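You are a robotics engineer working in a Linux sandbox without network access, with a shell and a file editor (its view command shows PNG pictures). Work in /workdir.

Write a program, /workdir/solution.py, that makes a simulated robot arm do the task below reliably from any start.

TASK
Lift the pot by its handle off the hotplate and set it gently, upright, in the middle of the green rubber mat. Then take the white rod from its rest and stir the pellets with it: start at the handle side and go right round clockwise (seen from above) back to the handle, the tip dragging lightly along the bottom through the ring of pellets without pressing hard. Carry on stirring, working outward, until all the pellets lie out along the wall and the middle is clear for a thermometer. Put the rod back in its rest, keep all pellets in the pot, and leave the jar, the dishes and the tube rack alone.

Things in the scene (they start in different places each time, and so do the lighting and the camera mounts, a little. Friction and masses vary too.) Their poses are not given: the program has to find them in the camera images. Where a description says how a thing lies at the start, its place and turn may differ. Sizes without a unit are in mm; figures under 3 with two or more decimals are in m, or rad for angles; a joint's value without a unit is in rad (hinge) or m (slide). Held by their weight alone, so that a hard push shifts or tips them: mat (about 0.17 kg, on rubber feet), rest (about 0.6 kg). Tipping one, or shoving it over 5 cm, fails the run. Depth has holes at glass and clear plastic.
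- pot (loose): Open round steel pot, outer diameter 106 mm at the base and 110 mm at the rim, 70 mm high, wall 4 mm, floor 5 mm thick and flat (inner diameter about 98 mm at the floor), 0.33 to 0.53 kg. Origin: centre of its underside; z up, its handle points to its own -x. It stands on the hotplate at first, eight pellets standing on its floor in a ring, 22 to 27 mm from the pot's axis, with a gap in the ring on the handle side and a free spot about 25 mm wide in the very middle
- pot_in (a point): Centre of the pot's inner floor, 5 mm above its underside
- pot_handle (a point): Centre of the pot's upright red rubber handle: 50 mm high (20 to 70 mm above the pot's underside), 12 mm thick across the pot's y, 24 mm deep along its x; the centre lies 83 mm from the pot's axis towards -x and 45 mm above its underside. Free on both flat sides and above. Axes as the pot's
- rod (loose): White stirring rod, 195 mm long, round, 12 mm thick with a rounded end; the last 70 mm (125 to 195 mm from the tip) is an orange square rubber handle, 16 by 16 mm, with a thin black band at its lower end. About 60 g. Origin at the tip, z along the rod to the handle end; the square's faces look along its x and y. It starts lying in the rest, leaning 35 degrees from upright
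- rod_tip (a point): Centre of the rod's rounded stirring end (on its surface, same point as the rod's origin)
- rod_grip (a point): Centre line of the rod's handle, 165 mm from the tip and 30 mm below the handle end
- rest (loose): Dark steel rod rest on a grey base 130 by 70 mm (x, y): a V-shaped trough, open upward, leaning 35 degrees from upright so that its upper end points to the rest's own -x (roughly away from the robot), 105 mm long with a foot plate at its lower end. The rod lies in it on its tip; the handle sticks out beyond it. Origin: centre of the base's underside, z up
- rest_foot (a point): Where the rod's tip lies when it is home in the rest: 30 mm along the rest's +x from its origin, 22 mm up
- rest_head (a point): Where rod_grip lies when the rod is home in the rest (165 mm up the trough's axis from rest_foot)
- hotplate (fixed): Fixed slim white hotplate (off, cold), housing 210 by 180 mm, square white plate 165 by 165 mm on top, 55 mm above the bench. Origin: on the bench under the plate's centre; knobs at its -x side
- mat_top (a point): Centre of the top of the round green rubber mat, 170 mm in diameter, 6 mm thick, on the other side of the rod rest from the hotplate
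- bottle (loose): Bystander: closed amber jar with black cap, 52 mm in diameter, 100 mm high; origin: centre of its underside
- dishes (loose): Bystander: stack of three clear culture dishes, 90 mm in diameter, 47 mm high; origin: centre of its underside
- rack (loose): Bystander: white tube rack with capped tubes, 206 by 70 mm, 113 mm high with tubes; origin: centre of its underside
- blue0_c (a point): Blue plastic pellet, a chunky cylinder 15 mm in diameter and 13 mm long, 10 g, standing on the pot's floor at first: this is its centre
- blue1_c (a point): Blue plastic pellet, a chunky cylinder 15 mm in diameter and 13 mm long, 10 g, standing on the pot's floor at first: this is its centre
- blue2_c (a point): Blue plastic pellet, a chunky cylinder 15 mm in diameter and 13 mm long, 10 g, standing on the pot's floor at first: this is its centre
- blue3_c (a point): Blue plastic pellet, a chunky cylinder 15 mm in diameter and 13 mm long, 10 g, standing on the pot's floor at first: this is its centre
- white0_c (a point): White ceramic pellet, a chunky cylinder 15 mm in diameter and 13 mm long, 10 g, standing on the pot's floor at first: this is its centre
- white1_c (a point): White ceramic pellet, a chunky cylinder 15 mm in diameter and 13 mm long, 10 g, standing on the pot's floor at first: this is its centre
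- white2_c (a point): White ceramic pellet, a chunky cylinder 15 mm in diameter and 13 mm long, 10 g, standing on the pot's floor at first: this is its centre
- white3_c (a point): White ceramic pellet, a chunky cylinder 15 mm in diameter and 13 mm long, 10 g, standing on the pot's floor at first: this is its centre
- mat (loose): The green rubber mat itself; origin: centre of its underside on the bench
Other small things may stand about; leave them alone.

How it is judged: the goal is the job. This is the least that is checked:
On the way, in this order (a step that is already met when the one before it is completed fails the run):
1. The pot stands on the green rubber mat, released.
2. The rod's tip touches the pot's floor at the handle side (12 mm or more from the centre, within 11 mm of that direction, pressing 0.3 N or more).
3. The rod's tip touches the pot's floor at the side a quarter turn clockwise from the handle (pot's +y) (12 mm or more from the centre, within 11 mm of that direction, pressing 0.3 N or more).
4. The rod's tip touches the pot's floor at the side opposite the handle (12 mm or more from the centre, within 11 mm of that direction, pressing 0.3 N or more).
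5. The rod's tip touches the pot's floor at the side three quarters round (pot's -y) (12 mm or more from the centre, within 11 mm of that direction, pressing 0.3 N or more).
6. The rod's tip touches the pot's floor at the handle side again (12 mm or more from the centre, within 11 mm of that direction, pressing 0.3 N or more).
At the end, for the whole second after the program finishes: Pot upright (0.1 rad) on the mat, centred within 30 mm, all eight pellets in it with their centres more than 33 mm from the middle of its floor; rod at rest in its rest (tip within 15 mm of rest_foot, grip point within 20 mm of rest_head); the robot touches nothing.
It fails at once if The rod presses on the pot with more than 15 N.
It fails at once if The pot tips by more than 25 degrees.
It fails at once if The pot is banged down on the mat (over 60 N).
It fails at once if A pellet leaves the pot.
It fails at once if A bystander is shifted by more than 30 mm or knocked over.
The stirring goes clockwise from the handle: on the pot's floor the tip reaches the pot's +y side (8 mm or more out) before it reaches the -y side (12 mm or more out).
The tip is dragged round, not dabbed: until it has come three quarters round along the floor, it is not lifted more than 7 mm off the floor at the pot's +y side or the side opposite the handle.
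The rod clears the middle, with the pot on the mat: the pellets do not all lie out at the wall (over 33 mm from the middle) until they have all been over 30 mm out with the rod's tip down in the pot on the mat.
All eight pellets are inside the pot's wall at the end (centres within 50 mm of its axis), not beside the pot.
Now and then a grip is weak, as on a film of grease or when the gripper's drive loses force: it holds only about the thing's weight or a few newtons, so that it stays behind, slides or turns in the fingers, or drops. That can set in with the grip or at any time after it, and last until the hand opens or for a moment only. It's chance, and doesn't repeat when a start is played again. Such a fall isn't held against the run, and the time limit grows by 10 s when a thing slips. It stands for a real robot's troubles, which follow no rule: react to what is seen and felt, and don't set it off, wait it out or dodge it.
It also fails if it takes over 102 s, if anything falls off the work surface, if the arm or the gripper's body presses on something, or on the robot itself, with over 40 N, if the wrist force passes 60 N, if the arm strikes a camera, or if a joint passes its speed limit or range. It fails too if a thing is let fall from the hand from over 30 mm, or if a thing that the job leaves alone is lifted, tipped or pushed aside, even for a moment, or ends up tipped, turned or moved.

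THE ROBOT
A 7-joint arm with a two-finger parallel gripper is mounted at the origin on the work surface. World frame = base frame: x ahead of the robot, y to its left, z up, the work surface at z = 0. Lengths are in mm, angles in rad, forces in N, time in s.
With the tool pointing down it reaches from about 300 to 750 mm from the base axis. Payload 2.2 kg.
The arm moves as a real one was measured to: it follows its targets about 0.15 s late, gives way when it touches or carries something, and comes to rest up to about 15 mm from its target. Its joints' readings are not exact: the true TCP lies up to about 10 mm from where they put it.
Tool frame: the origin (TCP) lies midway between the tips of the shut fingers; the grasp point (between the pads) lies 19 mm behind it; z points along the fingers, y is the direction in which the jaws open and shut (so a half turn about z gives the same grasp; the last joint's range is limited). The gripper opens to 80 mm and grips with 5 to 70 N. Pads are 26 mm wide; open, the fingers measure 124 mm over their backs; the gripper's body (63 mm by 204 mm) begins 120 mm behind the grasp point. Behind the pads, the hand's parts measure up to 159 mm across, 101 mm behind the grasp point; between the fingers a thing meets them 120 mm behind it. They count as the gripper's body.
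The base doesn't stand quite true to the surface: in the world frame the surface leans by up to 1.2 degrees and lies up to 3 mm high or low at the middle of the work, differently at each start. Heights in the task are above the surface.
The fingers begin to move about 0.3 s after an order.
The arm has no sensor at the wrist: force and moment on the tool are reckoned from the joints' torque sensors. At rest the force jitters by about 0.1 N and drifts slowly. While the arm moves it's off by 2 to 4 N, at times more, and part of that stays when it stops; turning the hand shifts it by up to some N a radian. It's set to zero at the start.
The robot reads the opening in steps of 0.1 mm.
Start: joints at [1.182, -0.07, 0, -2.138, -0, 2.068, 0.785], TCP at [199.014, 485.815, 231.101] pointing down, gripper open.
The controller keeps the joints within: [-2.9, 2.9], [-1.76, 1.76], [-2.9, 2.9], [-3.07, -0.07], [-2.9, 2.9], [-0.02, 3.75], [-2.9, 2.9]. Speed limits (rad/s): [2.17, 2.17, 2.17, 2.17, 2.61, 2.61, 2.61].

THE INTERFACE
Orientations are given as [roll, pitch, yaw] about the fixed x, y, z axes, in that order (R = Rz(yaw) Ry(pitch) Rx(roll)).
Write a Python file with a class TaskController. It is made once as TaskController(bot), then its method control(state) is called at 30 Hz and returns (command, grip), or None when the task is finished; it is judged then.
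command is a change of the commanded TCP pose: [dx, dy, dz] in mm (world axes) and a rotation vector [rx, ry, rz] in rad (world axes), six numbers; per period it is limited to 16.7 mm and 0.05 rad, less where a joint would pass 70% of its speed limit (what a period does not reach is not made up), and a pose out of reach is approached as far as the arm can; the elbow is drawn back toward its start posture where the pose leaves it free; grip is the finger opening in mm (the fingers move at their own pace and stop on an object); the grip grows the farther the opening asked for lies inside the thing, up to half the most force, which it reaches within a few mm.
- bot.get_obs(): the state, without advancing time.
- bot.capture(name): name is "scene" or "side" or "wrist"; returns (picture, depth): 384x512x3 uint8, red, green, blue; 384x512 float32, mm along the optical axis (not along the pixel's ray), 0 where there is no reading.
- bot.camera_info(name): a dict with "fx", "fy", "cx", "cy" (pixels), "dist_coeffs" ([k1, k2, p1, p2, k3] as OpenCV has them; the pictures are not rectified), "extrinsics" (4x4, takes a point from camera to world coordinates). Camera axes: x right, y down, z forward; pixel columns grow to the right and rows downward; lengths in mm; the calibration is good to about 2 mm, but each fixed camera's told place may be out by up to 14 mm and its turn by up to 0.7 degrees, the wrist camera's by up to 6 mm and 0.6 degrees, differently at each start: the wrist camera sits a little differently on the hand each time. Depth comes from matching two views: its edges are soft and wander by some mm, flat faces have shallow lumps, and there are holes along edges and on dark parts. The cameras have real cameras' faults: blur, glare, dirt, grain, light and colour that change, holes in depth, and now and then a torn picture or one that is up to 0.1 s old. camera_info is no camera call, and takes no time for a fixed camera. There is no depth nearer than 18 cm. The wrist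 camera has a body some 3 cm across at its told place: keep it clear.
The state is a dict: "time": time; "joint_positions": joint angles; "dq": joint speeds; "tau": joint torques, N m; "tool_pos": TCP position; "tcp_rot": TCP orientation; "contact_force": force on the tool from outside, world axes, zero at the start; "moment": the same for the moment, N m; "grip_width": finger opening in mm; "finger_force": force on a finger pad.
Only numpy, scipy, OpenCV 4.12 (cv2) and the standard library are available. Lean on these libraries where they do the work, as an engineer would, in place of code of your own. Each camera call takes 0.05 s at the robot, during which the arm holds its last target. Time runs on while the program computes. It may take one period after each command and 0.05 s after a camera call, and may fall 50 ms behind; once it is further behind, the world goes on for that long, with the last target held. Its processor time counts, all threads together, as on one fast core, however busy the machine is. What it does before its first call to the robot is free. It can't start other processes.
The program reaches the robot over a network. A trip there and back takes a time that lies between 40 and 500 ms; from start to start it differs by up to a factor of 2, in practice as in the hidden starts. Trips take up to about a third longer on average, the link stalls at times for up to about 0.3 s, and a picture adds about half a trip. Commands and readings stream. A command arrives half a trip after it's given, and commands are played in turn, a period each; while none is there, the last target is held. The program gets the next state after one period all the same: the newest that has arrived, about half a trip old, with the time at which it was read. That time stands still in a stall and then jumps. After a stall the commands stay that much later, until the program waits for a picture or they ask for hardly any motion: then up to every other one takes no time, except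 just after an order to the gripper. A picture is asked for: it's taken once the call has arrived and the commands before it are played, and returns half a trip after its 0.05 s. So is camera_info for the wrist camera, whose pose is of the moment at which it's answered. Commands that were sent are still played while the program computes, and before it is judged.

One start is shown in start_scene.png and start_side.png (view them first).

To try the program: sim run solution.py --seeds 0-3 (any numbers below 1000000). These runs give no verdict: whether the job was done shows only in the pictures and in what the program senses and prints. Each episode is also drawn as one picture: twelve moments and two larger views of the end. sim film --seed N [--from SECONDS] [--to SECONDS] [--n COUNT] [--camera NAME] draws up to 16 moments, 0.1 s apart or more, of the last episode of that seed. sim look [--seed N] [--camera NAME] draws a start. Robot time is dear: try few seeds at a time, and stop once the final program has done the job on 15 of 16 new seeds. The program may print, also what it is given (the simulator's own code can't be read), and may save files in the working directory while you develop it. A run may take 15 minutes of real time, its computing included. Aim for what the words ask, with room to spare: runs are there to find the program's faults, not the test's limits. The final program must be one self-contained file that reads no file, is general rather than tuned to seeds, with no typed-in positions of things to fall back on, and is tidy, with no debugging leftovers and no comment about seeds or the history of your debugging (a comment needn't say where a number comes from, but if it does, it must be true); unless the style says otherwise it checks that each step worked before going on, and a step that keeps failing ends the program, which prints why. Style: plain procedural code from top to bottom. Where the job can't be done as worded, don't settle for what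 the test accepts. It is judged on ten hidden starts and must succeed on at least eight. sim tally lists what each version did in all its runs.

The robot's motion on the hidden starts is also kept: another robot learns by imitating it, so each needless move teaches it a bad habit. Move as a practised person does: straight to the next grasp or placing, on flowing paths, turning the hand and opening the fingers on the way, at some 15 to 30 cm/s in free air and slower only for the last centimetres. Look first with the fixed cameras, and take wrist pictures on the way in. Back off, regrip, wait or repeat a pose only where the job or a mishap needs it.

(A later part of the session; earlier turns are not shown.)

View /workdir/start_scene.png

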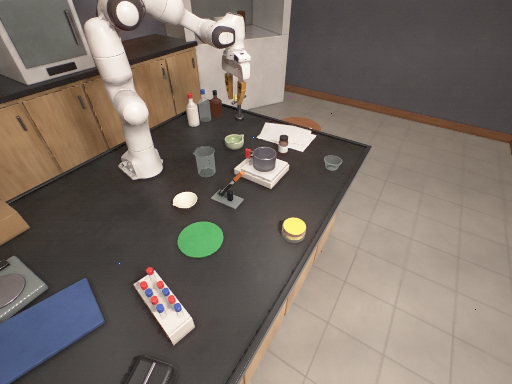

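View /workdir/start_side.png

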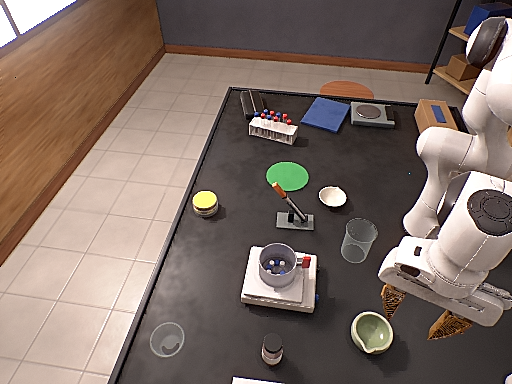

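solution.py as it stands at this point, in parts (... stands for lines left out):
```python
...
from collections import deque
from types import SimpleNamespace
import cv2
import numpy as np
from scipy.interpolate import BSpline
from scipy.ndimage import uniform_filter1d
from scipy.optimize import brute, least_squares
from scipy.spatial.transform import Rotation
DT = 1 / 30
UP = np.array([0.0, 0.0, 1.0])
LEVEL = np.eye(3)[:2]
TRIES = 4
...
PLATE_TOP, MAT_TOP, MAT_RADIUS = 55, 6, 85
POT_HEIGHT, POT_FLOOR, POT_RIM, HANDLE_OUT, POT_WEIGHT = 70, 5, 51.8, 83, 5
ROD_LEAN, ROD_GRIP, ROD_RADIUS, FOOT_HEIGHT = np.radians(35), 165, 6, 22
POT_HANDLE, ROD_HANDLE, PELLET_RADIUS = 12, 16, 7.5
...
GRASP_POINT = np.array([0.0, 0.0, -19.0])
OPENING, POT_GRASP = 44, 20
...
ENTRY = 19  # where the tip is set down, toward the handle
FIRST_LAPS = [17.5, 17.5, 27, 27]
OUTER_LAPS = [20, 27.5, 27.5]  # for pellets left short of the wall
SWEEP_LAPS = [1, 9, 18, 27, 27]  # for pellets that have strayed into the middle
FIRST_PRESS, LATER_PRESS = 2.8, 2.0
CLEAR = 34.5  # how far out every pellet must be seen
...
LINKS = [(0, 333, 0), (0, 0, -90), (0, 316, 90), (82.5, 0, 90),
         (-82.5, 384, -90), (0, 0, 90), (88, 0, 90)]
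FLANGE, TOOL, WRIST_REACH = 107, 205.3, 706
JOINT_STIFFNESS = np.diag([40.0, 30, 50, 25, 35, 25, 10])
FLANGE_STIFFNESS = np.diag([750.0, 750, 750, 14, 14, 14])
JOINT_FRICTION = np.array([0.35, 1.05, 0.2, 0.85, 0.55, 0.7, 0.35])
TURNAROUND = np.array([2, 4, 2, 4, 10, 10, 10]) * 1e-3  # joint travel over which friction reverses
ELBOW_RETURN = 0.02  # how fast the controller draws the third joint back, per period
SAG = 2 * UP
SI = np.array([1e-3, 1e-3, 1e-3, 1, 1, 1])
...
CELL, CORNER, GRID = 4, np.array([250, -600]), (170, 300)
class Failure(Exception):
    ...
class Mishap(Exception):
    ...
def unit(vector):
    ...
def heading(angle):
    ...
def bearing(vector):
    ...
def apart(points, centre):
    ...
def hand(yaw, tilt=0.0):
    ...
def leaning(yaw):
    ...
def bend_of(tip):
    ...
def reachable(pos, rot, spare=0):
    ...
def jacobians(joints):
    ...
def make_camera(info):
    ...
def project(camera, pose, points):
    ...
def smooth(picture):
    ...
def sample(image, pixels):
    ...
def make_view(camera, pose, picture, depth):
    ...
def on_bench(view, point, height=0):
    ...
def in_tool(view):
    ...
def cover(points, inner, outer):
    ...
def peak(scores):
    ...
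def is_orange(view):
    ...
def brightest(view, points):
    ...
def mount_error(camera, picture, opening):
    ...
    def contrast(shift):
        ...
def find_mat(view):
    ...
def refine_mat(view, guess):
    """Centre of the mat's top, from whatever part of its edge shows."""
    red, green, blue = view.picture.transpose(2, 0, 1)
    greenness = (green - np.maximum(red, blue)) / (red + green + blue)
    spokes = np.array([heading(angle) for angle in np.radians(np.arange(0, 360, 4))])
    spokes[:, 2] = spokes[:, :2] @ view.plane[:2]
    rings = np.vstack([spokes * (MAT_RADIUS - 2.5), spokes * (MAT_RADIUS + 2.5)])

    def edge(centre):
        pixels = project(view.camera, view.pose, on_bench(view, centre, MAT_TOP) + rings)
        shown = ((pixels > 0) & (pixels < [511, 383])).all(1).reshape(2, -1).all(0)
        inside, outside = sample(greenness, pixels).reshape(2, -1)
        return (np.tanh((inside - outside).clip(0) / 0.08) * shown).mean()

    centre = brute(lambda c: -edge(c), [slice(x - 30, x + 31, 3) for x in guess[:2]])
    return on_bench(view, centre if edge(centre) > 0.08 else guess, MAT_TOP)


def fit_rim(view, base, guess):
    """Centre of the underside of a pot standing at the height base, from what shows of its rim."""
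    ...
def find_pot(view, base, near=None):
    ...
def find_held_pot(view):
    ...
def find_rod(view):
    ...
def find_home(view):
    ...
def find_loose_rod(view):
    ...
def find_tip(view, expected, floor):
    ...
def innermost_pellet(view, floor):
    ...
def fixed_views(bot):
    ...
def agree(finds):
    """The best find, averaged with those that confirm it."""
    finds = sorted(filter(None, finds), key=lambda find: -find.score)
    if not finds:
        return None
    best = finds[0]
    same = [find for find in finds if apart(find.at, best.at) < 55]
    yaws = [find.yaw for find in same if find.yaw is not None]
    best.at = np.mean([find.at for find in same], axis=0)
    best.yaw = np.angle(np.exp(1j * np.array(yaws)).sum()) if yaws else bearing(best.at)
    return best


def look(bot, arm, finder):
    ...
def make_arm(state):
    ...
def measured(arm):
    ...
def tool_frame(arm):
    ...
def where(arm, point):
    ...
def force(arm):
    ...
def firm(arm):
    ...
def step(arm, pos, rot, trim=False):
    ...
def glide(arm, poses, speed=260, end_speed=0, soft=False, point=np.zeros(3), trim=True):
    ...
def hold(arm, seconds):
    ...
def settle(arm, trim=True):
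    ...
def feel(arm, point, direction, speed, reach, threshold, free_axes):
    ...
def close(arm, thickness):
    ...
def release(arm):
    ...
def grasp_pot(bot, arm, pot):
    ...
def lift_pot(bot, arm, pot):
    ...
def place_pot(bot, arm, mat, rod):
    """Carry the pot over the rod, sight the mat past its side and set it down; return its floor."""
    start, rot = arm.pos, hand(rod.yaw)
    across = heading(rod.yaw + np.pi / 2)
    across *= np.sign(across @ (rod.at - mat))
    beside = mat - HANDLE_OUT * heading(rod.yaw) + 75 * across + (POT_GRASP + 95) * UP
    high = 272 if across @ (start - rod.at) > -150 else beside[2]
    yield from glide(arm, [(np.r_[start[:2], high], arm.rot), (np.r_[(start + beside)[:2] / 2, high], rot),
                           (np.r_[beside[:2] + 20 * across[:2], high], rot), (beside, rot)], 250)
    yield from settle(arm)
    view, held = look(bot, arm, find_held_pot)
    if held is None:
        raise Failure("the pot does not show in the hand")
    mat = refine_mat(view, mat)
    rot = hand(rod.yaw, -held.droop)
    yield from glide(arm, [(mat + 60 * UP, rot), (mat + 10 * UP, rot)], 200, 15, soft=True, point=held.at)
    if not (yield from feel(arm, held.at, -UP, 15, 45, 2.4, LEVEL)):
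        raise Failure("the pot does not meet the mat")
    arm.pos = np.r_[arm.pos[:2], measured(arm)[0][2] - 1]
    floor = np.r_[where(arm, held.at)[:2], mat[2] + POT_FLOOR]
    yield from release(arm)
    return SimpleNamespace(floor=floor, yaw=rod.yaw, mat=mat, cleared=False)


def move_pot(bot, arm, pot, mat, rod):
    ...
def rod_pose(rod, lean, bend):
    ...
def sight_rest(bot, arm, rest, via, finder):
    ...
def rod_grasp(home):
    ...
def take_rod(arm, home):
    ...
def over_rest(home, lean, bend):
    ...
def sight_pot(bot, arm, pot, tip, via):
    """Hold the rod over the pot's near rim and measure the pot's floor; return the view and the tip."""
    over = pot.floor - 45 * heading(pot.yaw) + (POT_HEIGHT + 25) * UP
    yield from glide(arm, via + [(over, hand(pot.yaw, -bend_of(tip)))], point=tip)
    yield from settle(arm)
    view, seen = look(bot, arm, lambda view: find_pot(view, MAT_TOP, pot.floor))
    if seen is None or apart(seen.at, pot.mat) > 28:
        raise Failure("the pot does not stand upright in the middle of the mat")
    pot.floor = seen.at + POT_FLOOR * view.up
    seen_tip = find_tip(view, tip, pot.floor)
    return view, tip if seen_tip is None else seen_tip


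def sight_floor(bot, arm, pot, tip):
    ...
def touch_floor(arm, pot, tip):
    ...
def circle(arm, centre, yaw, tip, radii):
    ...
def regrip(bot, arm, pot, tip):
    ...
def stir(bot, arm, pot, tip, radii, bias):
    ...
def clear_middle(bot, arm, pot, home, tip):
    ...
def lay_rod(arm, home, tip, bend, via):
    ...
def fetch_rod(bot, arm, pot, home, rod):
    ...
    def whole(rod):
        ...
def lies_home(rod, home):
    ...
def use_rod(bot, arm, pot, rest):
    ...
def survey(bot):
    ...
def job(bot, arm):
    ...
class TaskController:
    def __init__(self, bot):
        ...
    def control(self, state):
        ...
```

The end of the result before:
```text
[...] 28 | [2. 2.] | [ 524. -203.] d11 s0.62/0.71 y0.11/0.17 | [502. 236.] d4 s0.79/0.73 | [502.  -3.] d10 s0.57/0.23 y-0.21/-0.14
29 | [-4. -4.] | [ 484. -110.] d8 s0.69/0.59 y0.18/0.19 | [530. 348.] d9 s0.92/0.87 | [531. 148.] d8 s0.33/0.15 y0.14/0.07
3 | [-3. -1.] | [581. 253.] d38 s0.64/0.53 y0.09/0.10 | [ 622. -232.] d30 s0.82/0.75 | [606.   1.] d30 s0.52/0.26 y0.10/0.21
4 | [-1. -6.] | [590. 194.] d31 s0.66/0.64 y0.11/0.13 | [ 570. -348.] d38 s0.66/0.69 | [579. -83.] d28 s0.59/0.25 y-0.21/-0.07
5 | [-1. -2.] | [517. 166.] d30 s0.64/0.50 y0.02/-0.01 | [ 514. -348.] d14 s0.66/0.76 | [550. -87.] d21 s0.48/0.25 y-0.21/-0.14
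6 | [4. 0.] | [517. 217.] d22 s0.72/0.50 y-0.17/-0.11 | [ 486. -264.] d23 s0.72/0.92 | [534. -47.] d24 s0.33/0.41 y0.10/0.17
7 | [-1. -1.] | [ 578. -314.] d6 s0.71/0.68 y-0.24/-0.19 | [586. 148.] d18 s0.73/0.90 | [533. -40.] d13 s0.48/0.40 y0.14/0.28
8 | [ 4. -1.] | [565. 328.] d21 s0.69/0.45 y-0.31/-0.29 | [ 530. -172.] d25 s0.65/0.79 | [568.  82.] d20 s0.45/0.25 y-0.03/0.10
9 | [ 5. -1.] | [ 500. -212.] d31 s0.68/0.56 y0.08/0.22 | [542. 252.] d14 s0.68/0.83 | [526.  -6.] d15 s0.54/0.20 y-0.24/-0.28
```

```bash
cd /workdir; python3 - <<'E'
s=open('solution.py').read()
def rep(a,b):
    global s
    assert a in s,a
    s=s.replace(a,b)
rep("apart(find.at, best.at) < 55","apart(find.at, best.at) < 95")
rep("slice(x - 30, x + 31, 3)","slice(x - 44, x + 45, 4)")
rep("""    beside = mat - HANDLE_OUT * heading(rod.yaw) + 75 * across + (POT_GRASP + 95) * UP
""","""    aside = np.clip(across @ (rod.at - mat) - 130, 65, 100)
    beside = mat - HANDLE_OUT * heading(rod.yaw) + aside * across + (POT_GRASP + 90) * UP
""")
rep("beside[:2] + 20 * across[:2]","beside[:2] + 10 * across[:2]")
rep("""    if seen is None or apart(seen.at, pot.mat) > 28:
        raise Failure("the pot does not stand upright in the middle of the mat")
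    pot.floor = seen.at + POT_FLOOR * view.up
""","""    if seen is None:
        raise Failure("the pot does not stand upright on the mat")
    pot.floor, pot.mat = seen.at + POT_FLOOR * view.up, refine_mat(view, pot.mat)
    if apart(pot.floor, pot.mat) > 30:
        raise Failure("the pot stands off the middle of the mat")
""")
open('solution.py','w').write(s)
E
awk 'length>112{print FNR": "length}' solution.py; wc -l solution.py; sed -n '/^# -* motion/,$p' solution.py
```

```text
892: 113
935: 116
940: 120
1018 solution.py
# ------------------------------------------------------------------ motion

def make_arm(state):
    """The planned pose (pos, rot), the pose last sent, and what the tracking needs."""
    pos, rot = np.array(state["tool_pos"], float), Rotation.from_euler("xyz", state["tcp_rot"])
    return SimpleNamespace(state=state, pos=pos, rot=rot, sent_pos=pos, sent_rot=rot, pace=0.0,
                           trail=deque([pos], maxlen=11), forces=deque(maxlen=12),
                           drag=np.zeros(7), trim=SAG.copy(), grip=80.0, holding=False,
                           load=np.zeros(3), exerted=np.zeros(3), load_point=np.zeros(3),
                           free_force=np.zeros(3))


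def measured(arm):
    return np.array(arm.state["tool_pos"], float), Rotation.from_euler("xyz", arm.state["tcp_rot"])


def tool_frame(arm):
    pos, rot = measured(arm)
    return np.block([[rot.as_matrix(), pos[:, None]], [0, 0, 0, 1]])


def where(arm, point):
    """Where a point of the tool frame is now."""
    pos, rot = measured(arm)
    return pos + rot.apply(point)


def force(arm):
    return np.mean(list(arm.forces)[-4:], axis=0)


def firm(arm):
    return arm.state["finger_force"] > 20


def step(arm, pos, rot, trim=False):
    """The command that takes the arm to the next planned pose.

    The arm is springy, so the command leads the plan by as much as is needed to overcome the
    joints' friction and to exert arm.load. What error is left at rest is trimmed by feedback.
    """
    if arm.holding and arm.state["grip_width"] < 6:
        arm.holding, arm.pace = False, 0.0
        raise Mishap("it slipped out of the fingers")
    flange, tool = jacobians(arm.state["joint_positions"])
    motion = np.r_[pos - arm.pos, (rot * arm.rot.inv()).as_rotvec()]
    inverse = np.linalg.pinv(tool)
    elbow = -ELBOW_RETURN * arm.state["joint_positions"][2] * (np.eye(7) - inverse @ tool)[2]
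    arm.drag = np.clip(arm.drag + (inverse @ (motion * SI) + elbow) / TURNAROUND, -1, 1)
    arm.exerted += 0.25 * (arm.load - arm.exerted)
    wrench = np.r_[arm.exerted, np.cross(rot.apply(arm.load_point) / 1000, arm.exerted)]
    stiffness = JOINT_STIFFNESS + flange.T @ FLANGE_STIFFNESS @ flange
    lead = tool @ np.linalg.solve(stiffness, JOINT_FRICTION * arm.drag + tool.T @ wrench) / SI

    arm.pos, arm.rot, arm.pace = pos, rot, np.linalg.norm(motion[:3]) / DT
    arm.trail.append(pos)
    travel = np.linalg.norm(pos - arm.trail[0])
    if travel > 30:
        arm.trim += 0.1 * (SAG - arm.trim)
    elif trim and travel < 3:
        arm.trim = np.clip(arm.trim + 1.8 * DT * (arm.trail[0] - arm.state["tool_pos"]).clip(-4, 4), -12, 12)

    shift = pos + lead[:3] + arm.trim - arm.sent_pos
    turn = (Rotation.from_rotvec(lead[3:]) * rot * arm.sent_rot.inv()).as_rotvec()
    share = 1 / max(1, np.linalg.norm(shift) / 16, np.linalg.norm(turn) / 0.048)
    arm.sent_pos = arm.sent_pos + shift * share
    arm.sent_rot = Rotation.from_rotvec(turn * share) * arm.sent_rot
    return np.r_[shift, turn] * share


def glide(arm, poses, speed=260, end_speed=0, soft=False, point=np.zeros(3), trim=True):
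    """Move a point of the tool to the last pose on a spline that rounds the poses before it.

    A soft glide eases into its last centimetres, so that the arm does not overshoot.
    """
    lever, accel, start = 300, 600, arm.rot
    poses = [(arm.pos + start.apply(point), start)] + poses
    control = np.array([np.r_[pos, lever * (rot * start.inv()).as_rotvec()] for pos, rot in poses])
    degree = min(3, len(control) - 1)
    knots = np.r_[[0] * degree, np.linspace(0, 1, len(control) - degree + 1), [1] * degree]
    path = BSpline(knots, control, degree)(np.linspace(0, 1, 200))
    steps = np.maximum(np.linalg.norm(np.diff(path, axis=0), axis=1), 1e-6)
    length = np.r_[0, np.cumsum(steps)]
    left = length[-1] - length

    curvature = np.linalg.norm(np.gradient(np.gradient(path, length, axis=0), length, axis=0), axis=1)
    pace = np.minimum(speed, np.sqrt(accel / (curvature + 1e-6)))
    if soft:
        pace = np.minimum(pace, np.sqrt(end_speed ** 2 + 200 * left) + 2.2 * left)
    pace[0], pace[-1] = min(arm.pace, speed), end_speed
    pace = np.sqrt((pace ** 2 + 2 * accel * abs(length[:, None] - length)).min(1))
    times = np.r_[0, np.cumsum(2 * steps / (pace[1:] + pace[:-1]))]
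    clock = np.arange(-2 * DT, times[-1] + 4 * DT, DT)
    covered = np.interp(clock, times, length)
    covered += pace[0] * np.minimum(clock, 0) + pace[-1] * np.maximum(clock - times[-1], 0)
    for distance in uniform_filter1d(covered, 5, mode="nearest")[3:]:
        at = np.array([np.interp(distance, length, column) for column in path.T])
        rot = Rotation.from_rotvec(at[3:] / lever) * start
        yield step(arm, at[:3] - rot.apply(point), rot, trim)
        if distance >= length[-1] - 0.01:
            break
    arm.pace = pace[-1]


def hold(arm, seconds):
    for _ in range(round(seconds / DT)):
        yield step(arm, arm.pos, arm.rot)


def settle(arm, trim=True):
    """Wait until the readings show the arm at rest at the planned pose."""
    for _ in range(30):
        speed = np.linalg.norm(jacobians(arm.state["joint_positions"])[1][:3] @ arm.state["dq"]) * 1000
        if speed < 10 and np.linalg.norm(arm.state["tool_pos"] - arm.pos) < 10:
            return
        yield step(arm, arm.pos, arm.rot, trim)


def feel(arm, point, direction, speed, reach, threshold, free_axes):
    """Creep along a direction until the force against it grows by the threshold; tell whether it did.

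    On the way a point of the tool is kept on its line along the free axes.
    """
    crept, rise, last_reading = 0.0, 0.0, None
    while crept < reach and rise < threshold:
        advance = speed * DT * (arm.state["time"] != last_reading)  # not while the link stalls
        crept, last_reading = crept + advance, arm.state["time"]
        yield step(arm, arm.pos + direction * advance, arm.rot)
        if crept < 3:
            arm.free_force = np.mean(arm.forces, axis=0)
            continue
        error = (arm.pos + arm.rot.apply(point) - where(arm, point)).clip(-4, 4)
        arm.trim += 1.5 * DT * (free_axes @ error) @ free_axes
        rise = (arm.free_force - force(arm)) @ direction
        if rise < 1.3:  # follow the slow drift of the reading
            arm.free_force += 0.05 * (force(arm) - arm.free_force)
    arm.pace = 0.0
    return rise >= threshold


def close(arm, thickness):
    """Close the fingers on a thing of this thickness and check that they grip it firmly."""
    arm.grip, touching = 0, 0
    for _ in range(60):
        yield step(arm, arm.pos, arm.rot, trim=arm.state["grip_width"] > 30)
        touching += arm.state["grip_width"] < thickness + 2
        if firm(arm) or touching > 9:
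            break
    if abs(arm.state["grip_width"] - thickness) > 5 or not firm(arm):
        raise Mishap("the fingers got no firm hold")
    arm.holding = True


def release(arm):
    width = arm.state["grip_width"]
    arm.grip, arm.holding, arm.load = OPENING, False, np.zeros(3)
    for _ in range(60):
        yield step(arm, arm.pos, arm.rot)
        if arm.state["grip_width"] > min(width + 5, OPENING - 2):
            return
    raise Failure("the fingers do not open")


# ------------------------------------------------------------------ the pot

def grasp_pot(bot, arm, pot):
    """Look at the pot on the way in and take it by the handle; return it as seen from close."""
    rot = hand(pot.yaw)
    over = pot.at - 70 * heading(pot.yaw) + (POT_HEIGHT + 85) * UP
    arc = np.r_[(arm.pos + over)[:2] / 2, over[2] + min(70, apart(arm.pos, over) / 5)]
    arm.grip = OPENING
    yield from glide(arm, [(arc, rot), (over, rot)], 290)
    yield from settle(arm)
    _, seen = look(bot, arm, lambda view: find_pot(view, pot.base, pot.at))
    if seen is None or seen.yaw is None:
        raise Mishap("the wrist camera does not show the pot and its handle")
    rot = hand(seen.yaw)
    grasp = seen.at - HANDLE_OUT * heading(seen.yaw) + POT_GRASP * UP
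    yield from glide(arm, [(grasp + 90 * UP, rot), (grasp + 50 * UP, rot), (grasp, rot)], 200, soft=True)
    seen.unloaded = np.mean(arm.forces, axis=0)[2]
    yield from close(arm, POT_HANDLE)
    return seen


def lift_pot(bot, arm, pot):
    """Ease the pot off its stand; set it back if it does not hang level with its whole weight."""
    grasp, rot = arm.pos, arm.rot
    arm.load, arm.load_point = POT_WEIGHT * UP, np.array([HANDLE_OUT - 8, 0, 0])
    for command in glide(arm, [(grasp + 30 * UP, rot)], 60, end_speed=60, trim=False):
        yield command
        if not firm(arm):
            break
    for _ in range(15):
        if measured(arm)[0][2] > grasp[2] + 7 or not firm(arm):
            break
        yield step(arm, arm.pos, rot)
    if firm(arm) and pot.unloaded - force(arm)[2] > 4.2:
        return
    if firm(arm):  # it feels light: see whether it hangs as it was grasped
        yield from settle(arm)
        _, held = look(bot, arm, find_held_pot)
        if held is not None and held.droop < 0.08 and held.at[2] < POT_GRASP + 14:
            return
    arm.load, arm.pace = np.zeros(3), 0.0
    yield from glide(arm, [(grasp + UP, rot)], 60, soft=True, trim=False)
    raise Mishap("the handle slips in the fingers")


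def place_pot(bot, arm, mat, rod):
    """Carry the pot over the rod, sight the mat past its side and set it down; return its floor."""
    start, rot = arm.pos, hand(rod.yaw)
    across = heading(rod.yaw + np.pi / 2)
    across *= np.sign(across @ (rod.at - mat))
    aside = np.clip(across @ (rod.at - mat) - 130, 65, 100)
    beside = mat - HANDLE_OUT * heading(rod.yaw) + aside * across + (POT_GRASP + 90) * UP
    high = 272 if across @ (start - rod.at) > -150 else beside[2]
    yield from glide(arm, [(np.r_[start[:2], high], arm.rot), (np.r_[(start + beside)[:2] / 2, high], rot),
                           (np.r_[beside[:2] + 10 * across[:2], high], rot), (beside, rot)], 250)
    yield from settle(arm)
    view, held = look(bot, arm, find_held_pot)
    if held is None:
        raise Failure("the pot does not show in the hand")
    mat = refine_mat(view, mat)
    rot = hand(rod.yaw, -held.droop)
    yield from glide(arm, [(mat + 60 * UP, rot), (mat + 10 * UP, rot)], 200, 15, soft=True, point=held.at)
    if not (yield from feel(arm, held.at, -UP, 15, 45, 2.4, LEVEL)):
        raise Failure("the pot does not meet the mat")
    arm.pos = np.r_[arm.pos[:2], measured(arm)[0][2] - 1]
    floor = np.r_[where(arm, held.at)[:2], mat[2] + POT_FLOOR]
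    yield from release(arm)
    return SimpleNamespace(floor=floor, yaw=rod.yaw, mat=mat, cleared=False)


def move_pot(bot, arm, pot, mat, rod):
    """Bring the pot to the mat, taking it anew if it slips; return where it stands."""
    shift = None
    for _ in range(TRIES):
        carried = False
        try:
            seen = yield from grasp_pot(bot, arm, pot)
            if shift is None:  # the fixed cameras miss the other things by about as much as the pot
                shift = (seen.at - pot.at) * [1, 1, 0]
                mat.at, rod.at = mat.at + shift, rod.at + shift
            pot = seen
            yield from lift_pot(bot, arm, pot)
            carried = True
            return (yield from place_pot(bot, arm, mat.at, rod))
        except Mishap as reason:
            print("Pot:", reason)
            yield from release(arm)
        if carried:
            pot = agree(find_pot(view, base) for view in fixed_views(bot) for base in (PLATE_TOP, MAT_TOP))
            if pot is None:
                raise Failure("the fallen pot does not stand upright")
    raise Failure("the pot cannot be carried to the mat")


# ------------------------------------------------------------------ the rod

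def rod_pose(rod, lean, bend):
    """The hand's orientation that gives a held rod this lean, in the plane in which rod lies."""
    upright = Rotation.from_matrix(np.c_[np.cross(rod.side, rod.up), -rod.side, -rod.up])
    return Rotation.from_rotvec(rod.side * (lean - bend)) * upright


def sight_rest(bot, arm, rest, via, finder):
    """Go by way of some poses to where the wrist camera looks down on the rest, and look."""
    over = rest.at - 75 * heading(rest.yaw) + 72 * UP
    yield from glide(arm, via + [(over, hand(rest.yaw, 0.05))])
    yield from settle(arm)
    return look(bot, arm, finder)


def rod_grasp(home):
    """The hand's orientation at the rod in its rest: as nearly along its axis as the arm reaches."""
    for bend in np.radians(np.arange(8, 36)):
        rot = rod_pose(home, ROD_LEAN, bend)
        if reachable(home.at - rot.apply(GRASP_POINT), rot, spare=17):
            break
    return rot


def take_rod(arm, home):
    """Grasp the rod in its rest; return its tip in the tool frame."""
    rot = rod_grasp(home)
    before = home.at - 32 * heading(home.yaw) + 38 * UP
    yield from glide(arm, [(before, rot), (home.at, rot)], 200, soft=True, point=GRASP_POINT)
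    yield from close(arm, ROD_HANDLE)
    pos, rot = measured(arm)
    return rot.inv().apply(home.foot - pos) * [1, 0, 1]


def over_rest(home, lean, bend):
    """Poses of the tip on the way out of the trough. The rod is stood up about its tip, so that
    it takes the same course even if it is free to swing between the fingers."""
    back = -heading(home.yaw)
    return [(home.foot + 14 * UP, rod_pose(home, 0.75 * lean, bend)),
            (home.foot + 2 * back + 35 * UP, rod_pose(home, 0.3 * lean, bend)),
            (home.foot + 4 * back + 110 * UP, rod_pose(home, 0.15 * lean, bend))]


def sight_pot(bot, arm, pot, tip, via):
    """Hold the rod over the pot's near rim and measure the pot's floor; return the view and the tip."""
    over = pot.floor - 45 * heading(pot.yaw) + (POT_HEIGHT + 25) * UP
    yield from glide(arm, via + [(over, hand(pot.yaw, -bend_of(tip)))], point=tip)
    yield from settle(arm)
    view, seen = look(bot, arm, lambda view: find_pot(view, MAT_TOP, pot.floor))
    if seen is None:
        raise Failure("the pot does not stand upright on the mat")
    pot.floor, pot.mat = seen.at + POT_FLOOR * view.up, refine_mat(view, pot.mat)
    if apart(pot.floor, pot.mat) > 30:
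        raise Failure("the pot stands off the middle of the mat")
    seen_tip = find_tip(view, tip, pot.floor)
    return view, tip if seen_tip is None else seen_tip


def sight_floor(bot, arm, pot, tip):
    """With the tip resting on the floor, measure pot and rod in one picture; return the tip.

    The hand's readings are too far off for the view from above the rim to hold down here.
    """
    view, centre = look(bot, arm, lambda view: fit_rim(view, MAT_TOP, pot.floor))
    if centre is None:
        raise Failure("the pot does not show around the rod")
    pot.floor = np.r_[centre[:2], pot.floor[2]]
    seen = find_tip(view, tip, pot.floor)
    tip = tip if seen is None else seen
    return tip + unit(tip - GRASP_POINT) * (where(arm, tip)[2] - pot.floor[2])


def touch_floor(arm, pot, tip):
    """Lower the tip into the gap in the ring of pellets until it rests on the floor."""
    entry, rot = pot.floor - ENTRY * heading(pot.yaw), hand(pot.yaw, -bend_of(tip))
    arm.free_force = force(arm)
    for command in glide(arm, [(entry + up * UP, rot) for up in (95, 60, 11)], 170, 12, soft=True, point=tip):
        yield command
        if force(arm)[2] - arm.free_force[2] > 5 and where(arm, tip)[2] < entry[2] + 45:
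            break
    else:  # a rod that slides in the fingers meets the floor unfelt; the stirring then shows it
        yield from feel(arm, tip, -UP, 12, 24 if firm(arm) else 14, 2.1, LEVEL)
    # A few mm are put down to the camera, the remainder to the rod's place in the fingers.
    pot.floor = pot.floor + np.clip(where(arm, tip)[2] - entry[2], -2, 5) * UP
    arm.pos = np.r_[arm.pos[:2], measured(arm)[0][2]]
    arm.load, arm.load_point = -FIRST_PRESS * UP, tip
    yield from hold(arm, 0.13)


def circle(arm, centre, yaw, tip, radii):
    """Drag the tip clockwise from the handle side, one lap from each radius to the next.

    The hand follows the floor with a steady light press. If it sinks, the rod is sliding up
    between the fingers: then the circling stops and the result is False.
    """
    rot, laps = arm.rot, 2 * np.pi * np.arange(len(radii))
    late = arm.pos + rot.apply(tip) - (centre - radii[0] * heading(yaw))  # start offset, faded out
    turned = rate = widen = sunk = 0.0
    felt, arm.load_point = FIRST_PRESS, tip
    while turned < laps[-1]:
        rate = min(rate + 0.15, 2.2, 0.5 + 4 * (laps[-1] - turned))
        turned += rate * DT
        late *= 0.85
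        offset = where(arm, tip) - centre
        sunk += 0.06 * (min(offset[2], 1.5) - sunk)
        if sunk < -3.5 or not firm(arm):
            return False

        # The reading is from earlier in the lap: compare its radius with the one wanted there.
        behind = (turned - (yaw + np.pi - bearing(offset)) + 1) % (2 * np.pi) - 1
        error = np.clip(np.interp(turned - behind, laps, radii) - np.hypot(*offset[:2]), -5, 5)
        if np.hypot(*offset[:2]) > 10 and turned > 0.7:
            arm.trim += 1.3 * DT * error * heading(bearing(offset))
            widen = np.clip(widen + 0.4 * DT * error, -3, 3)

        wanted = np.interp(turned, [laps[1] + 1, laps[1] + 3], [FIRST_PRESS, LATER_PRESS])
        felt += 0.04 * (force(arm)[2] - arm.free_force[2] - felt)
        press = wanted + np.clip(wanted - felt, -0.4 * wanted, 1.5)
        arm.load = wanted * 0.35 * heading(yaw - turned + np.pi / 2) - press * UP
        spoke = -(np.interp(turned, laps, radii) + widen) * heading(yaw - turned)
        yield step(arm, centre + spoke + late + sunk * UP - rot.apply(tip), rot)
    return True


def regrip(bot, arm, pot, tip):
    """Stand the rod upright on the pot's floor, and loosen and retake it there; return the tip."""
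    # Drawing the hand to the handle side swings a loose rod's tip into the camera's view.
    arm.load, arm.pace = -UP, 0.0
    entry = pot.floor - ENTRY * heading(pot.yaw)
    entry[2] = where(arm, tip)[2]
    yield from glide(arm, [(entry, arm.rot)], 60, point=tip, trim=False)
    yield from settle(arm, trim=False)
    tip = sight_floor(bot, arm, pot, tip)
    yield from glide(arm, [(where(arm, tip), hand(pot.yaw, -bend_of(tip)))], 80, point=tip, trim=False)
    yield from settle(arm, trim=False)
    arm.grip = ROD_HANDLE + 8
    yield from hold(arm, 0.13)  # too brief for the rod to topple
    arm.grip = 0
    yield from hold(arm, 0.75)
    return tip


def stir(bot, arm, pot, tip, radii, bias):
    """One round of stirring, from above the pot to the tip lying at the handle side; return the tip."""
    yield from touch_floor(arm, pot, tip)
    for _ in range(TRIES):
        tip = sight_floor(bot, arm, pot, tip)
        start = pot.floor + bias - radii[0] * heading(pot.yaw)
        if apart(where(arm, tip), start) > 8:
            yield from glide(arm, [(start, hand(pot.yaw, -bend_of(tip)))], 50, point=tip, trim=False)
        if (yield from circle(arm, pot.floor + bias, pot.yaw, tip, radii)):
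            arm.load, arm.pace = np.zeros(3), 0.0
            return tip
        print("Rod: it slides in the fingers")
        tip = yield from regrip(bot, arm, pot, tip)
    raise Failure("the rod keeps sliding in the fingers")


def clear_middle(bot, arm, pot, home, tip):
    """Bring the rod to the pot and stir until all pellets are seen at the wall; return the tip."""
    _, tip = yield from sight_pot(bot, arm, pot, tip, over_rest(home, ROD_LEAN, bend_of(tip)))
    radii, bias = FIRST_LAPS, np.zeros(3)
    for _ in range(TRIES):
        tip = yield from stir(bot, arm, pot, tip, radii, bias)
        out = pot.floor - 20 * heading(pot.yaw)
        view, tip = yield from sight_pot(bot, arm, pot, tip, [(out + up * UP, arm.rot) for up in (35, 90)])
        pellet = innermost_pellet(view, pot.floor)
        if pellet is None:
            _, pellet = look(bot, arm, lambda view: innermost_pellet(view, pot.floor))
        if pellet is None:
            raise Failure("the pellets do not show")
        distance = np.linalg.norm(pellet)
        print(f"Stirred: the nearest pellet lies {distance:.0f} mm from the middle")
        if distance > CLEAR:
            pot.cleared = True
            return tip
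        if distance < 26:
            radii, bias = SWEEP_LAPS, np.zeros(3)
        else:  # the circle fell short on that side: move it that way
            radii, bias = OUTER_LAPS, bias + unit(pellet) * min(4, 38 - distance)
    raise Failure("pellets stay in the middle of the pot")


def lay_rod(arm, home, tip, bend, via):
    """Lean the rod onto the trough's lip, slide it down until it meets the foot plate and let go.

    Its weight lies just beyond the lip: let go short of the lip or of the plate, it rocks, and
    its tip jumps the plate.
    """
    for lean in np.radians(np.arange(36, 9, -1)):
        rot = rod_pose(home, lean, bend)
        if reachable(home.foot - rot.apply(tip), rot):
            break
    near = home.foot + 7 * home.axis
    yield from glide(arm, via + over_rest(home, lean, bend)[::-1] + [(near, rot)], 260, 12, soft=True, point=tip)
    yield from feel(arm, tip, -home.axis, 14, 24, 2.2, home.side[None])
    arm.pos = arm.pos + 2 * home.axis
    if lean < ROD_LEAN - 0.02:  # it has turned in the fingers: hold it lightly and let it pivot down
        arm.grip = ROD_HANDLE - 0.25
        yield from hold(arm, 0.4)
        grip = home.foot + home.axis * (np.linalg.norm(tip - GRASP_POINT) - 1)
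        yield from glide(arm, [(grip, rod_grasp(home))], 60, soft=True, point=GRASP_POINT, trim=False)
    yield from release(arm)


def fetch_rod(bot, arm, pot, home, rod):
    """Pick up a rod that has fallen or lies askew, and lay it in the rest."""
    def whole(rod):
        return rod is not None and rod.axis is not None

    view, target = None, pot.floor
    if not (whole(rod) and np.linalg.norm(rod.at - home.at) < 35):
        for _ in range(3):
            if rod is not None:
                target = rod.at - 60 * rod.axis if whole(rod) else rod.at
            yield from glide(arm, [(np.r_[target[:2], 260] - 50 * heading(home.yaw), hand(home.yaw))])
            yield from settle(arm)
            view, rod = look(bot, arm, find_loose_rod)
            if whole(rod) and apart(rod.at - 60 * rod.axis, target) < 45:
                break
        else:
            raise Failure("the fallen rod cannot be found")

    rod.up, rod.side = home.up, unit(np.cross(home.up, rod.axis))
    lean, yaw = np.arccos(rod.axis @ home.up), bearing(rod.axis)
    bend = np.clip(lean - 0.3, 0.3, 1.25)
    rot = rod_pose(rod, lean, bend)
    height = rod.at[2] - on_bench(view, rod.at)[2] if view else FOOT_HEIGHT + ROD_GRIP
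    grasp = rod.at + rot.apply(UP) * min(-GRASP_POINT[2], height - 8)
    if lean > 1.9 or not (bearing(rod.at) - 2 < yaw < 3 and reachable(grasp, rot)):
        raise Failure("the fallen rod lies where the hand cannot take it")
    if view:
        x, y, z = rot.inv().apply(view.points[view.height > 9] - grasp).T
        if np.sum((abs(x) < 18) & (abs(y) > 15) & (abs(y) < OPENING / 2 + 20) & (z < 0) & (z > -120)) > 25:
            raise Failure("there is no room for the fingers beside the fallen rod")

    above = grasp - 50 * rot.apply(UP)
    yield from glide(arm, [(np.r_[above[:2], max(above[2], 220)], rot), (above, rot), (grasp, rot)], 220, soft=True)
    yield from close(arm, ROD_HANDLE + 1)
    pos, rot = measured(arm)
    lying_tip = rod.at - ROD_GRIP * rod.axis
    tip, high = rot.inv().apply(lying_tip - pos) * [1, 0, 1], home.foot[2] + 125
    via = [(np.r_[lying_tip[:2], high], rot), (np.r_[(lying_tip + home.foot)[:2] / 2, high], rod_pose(home, 0.3, bend))]
    yield from lay_rod(arm, home, tip, bend, via if view else [])


def lies_home(rod, home):
    return (rod is not None and rod.axis is not None and np.linalg.norm(rod.at - home.at) < 14
            and np.linalg.norm(rod.at - ROD_GRIP * rod.axis - home.foot) < 14)


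def use_rod(bot, arm, pot, rest):
    """Stir and put the rod back; after each try, see where the rod lies and go on from there."""
    rise = [(arm.pos + 90 * UP, arm.rot), (np.r_[arm.pos[:2], rest.at[2] + 72], arm.rot)]
    _, home = yield from sight_rest(bot, arm, rest, rise, find_home)
    if home is None:
        raise Failure("the wrist camera does not show the rod in its rest")
    in_rest, rod = True, None
    for _ in range(TRIES + 1):
        try:
            if in_rest:
                tip = yield from take_rod(arm, home)
                tip = yield from clear_middle(bot, arm, pot, home, tip)
                yield from lay_rod(arm, home, tip, bend_of(tip), [])
            else:
                yield from fetch_rod(bot, arm, pot, home, rod)
        except Mishap as reason:
            print("Rod:", reason)
            yield from release(arm)
        away = arm.pos - 30 * heading(home.yaw) + 45 * UP
        away[2] = max(away[2], home.at[2] + 30)
        view, rod = yield from sight_rest(bot, arm, home, [(away, arm.rot)], find_loose_rod)
        in_rest = lies_home(rod, home)
        if not in_rest:
            print("Rod: it does not lie properly in its rest")
        if in_rest and pot.cleared:
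            return
        if in_rest:
            home = find_home(view) or home
    raise Failure("the rod keeps slipping")


# ------------------------------------------------------------------ the job

def survey(bot):
    for _ in range(TRIES):
        views = fixed_views(bot)
        things = [agree(map(finder, views))
                  for finder in (lambda view: find_pot(view, PLATE_TOP), find_mat, find_rod)]
        if all(things):
            return things
    raise Failure("the fixed cameras do not show the pot, the mat and the rod")


def job(bot, arm):
    pot, mat, rod = survey(bot)
    camera = arm.camera = make_camera(bot.camera_info("wrist"))
    camera.mount = np.linalg.inv(tool_frame(arm)) @ camera.pose
    camera.mount[:3, 3] += mount_error(camera, bot.capture("wrist")[0], arm.state["grip_width"])

    pot = yield from move_pot(bot, arm, pot, mat, rod)
    yield from use_rod(bot, arm, pot, rod)
    print(f"Done: the pot stands {apart(pot.floor, pot.mat):.0f} mm from the mat's centre, "
          "its middle is clear and the rod is in its rest")


class TaskController:
    def __init__(self, bot):
        self.arm = make_arm(bot.get_obs())
        self.commands = job(bot, self.arm)

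    def control(self, state):
        self.arm.state = state
        self.arm.forces.append(state["contact_force"])
        try:
            return next(self.commands), self.arm.grip
        except StopIteration:
            return None
        except Failure as reason:
            print("Stopped:", reason)
            return None
```

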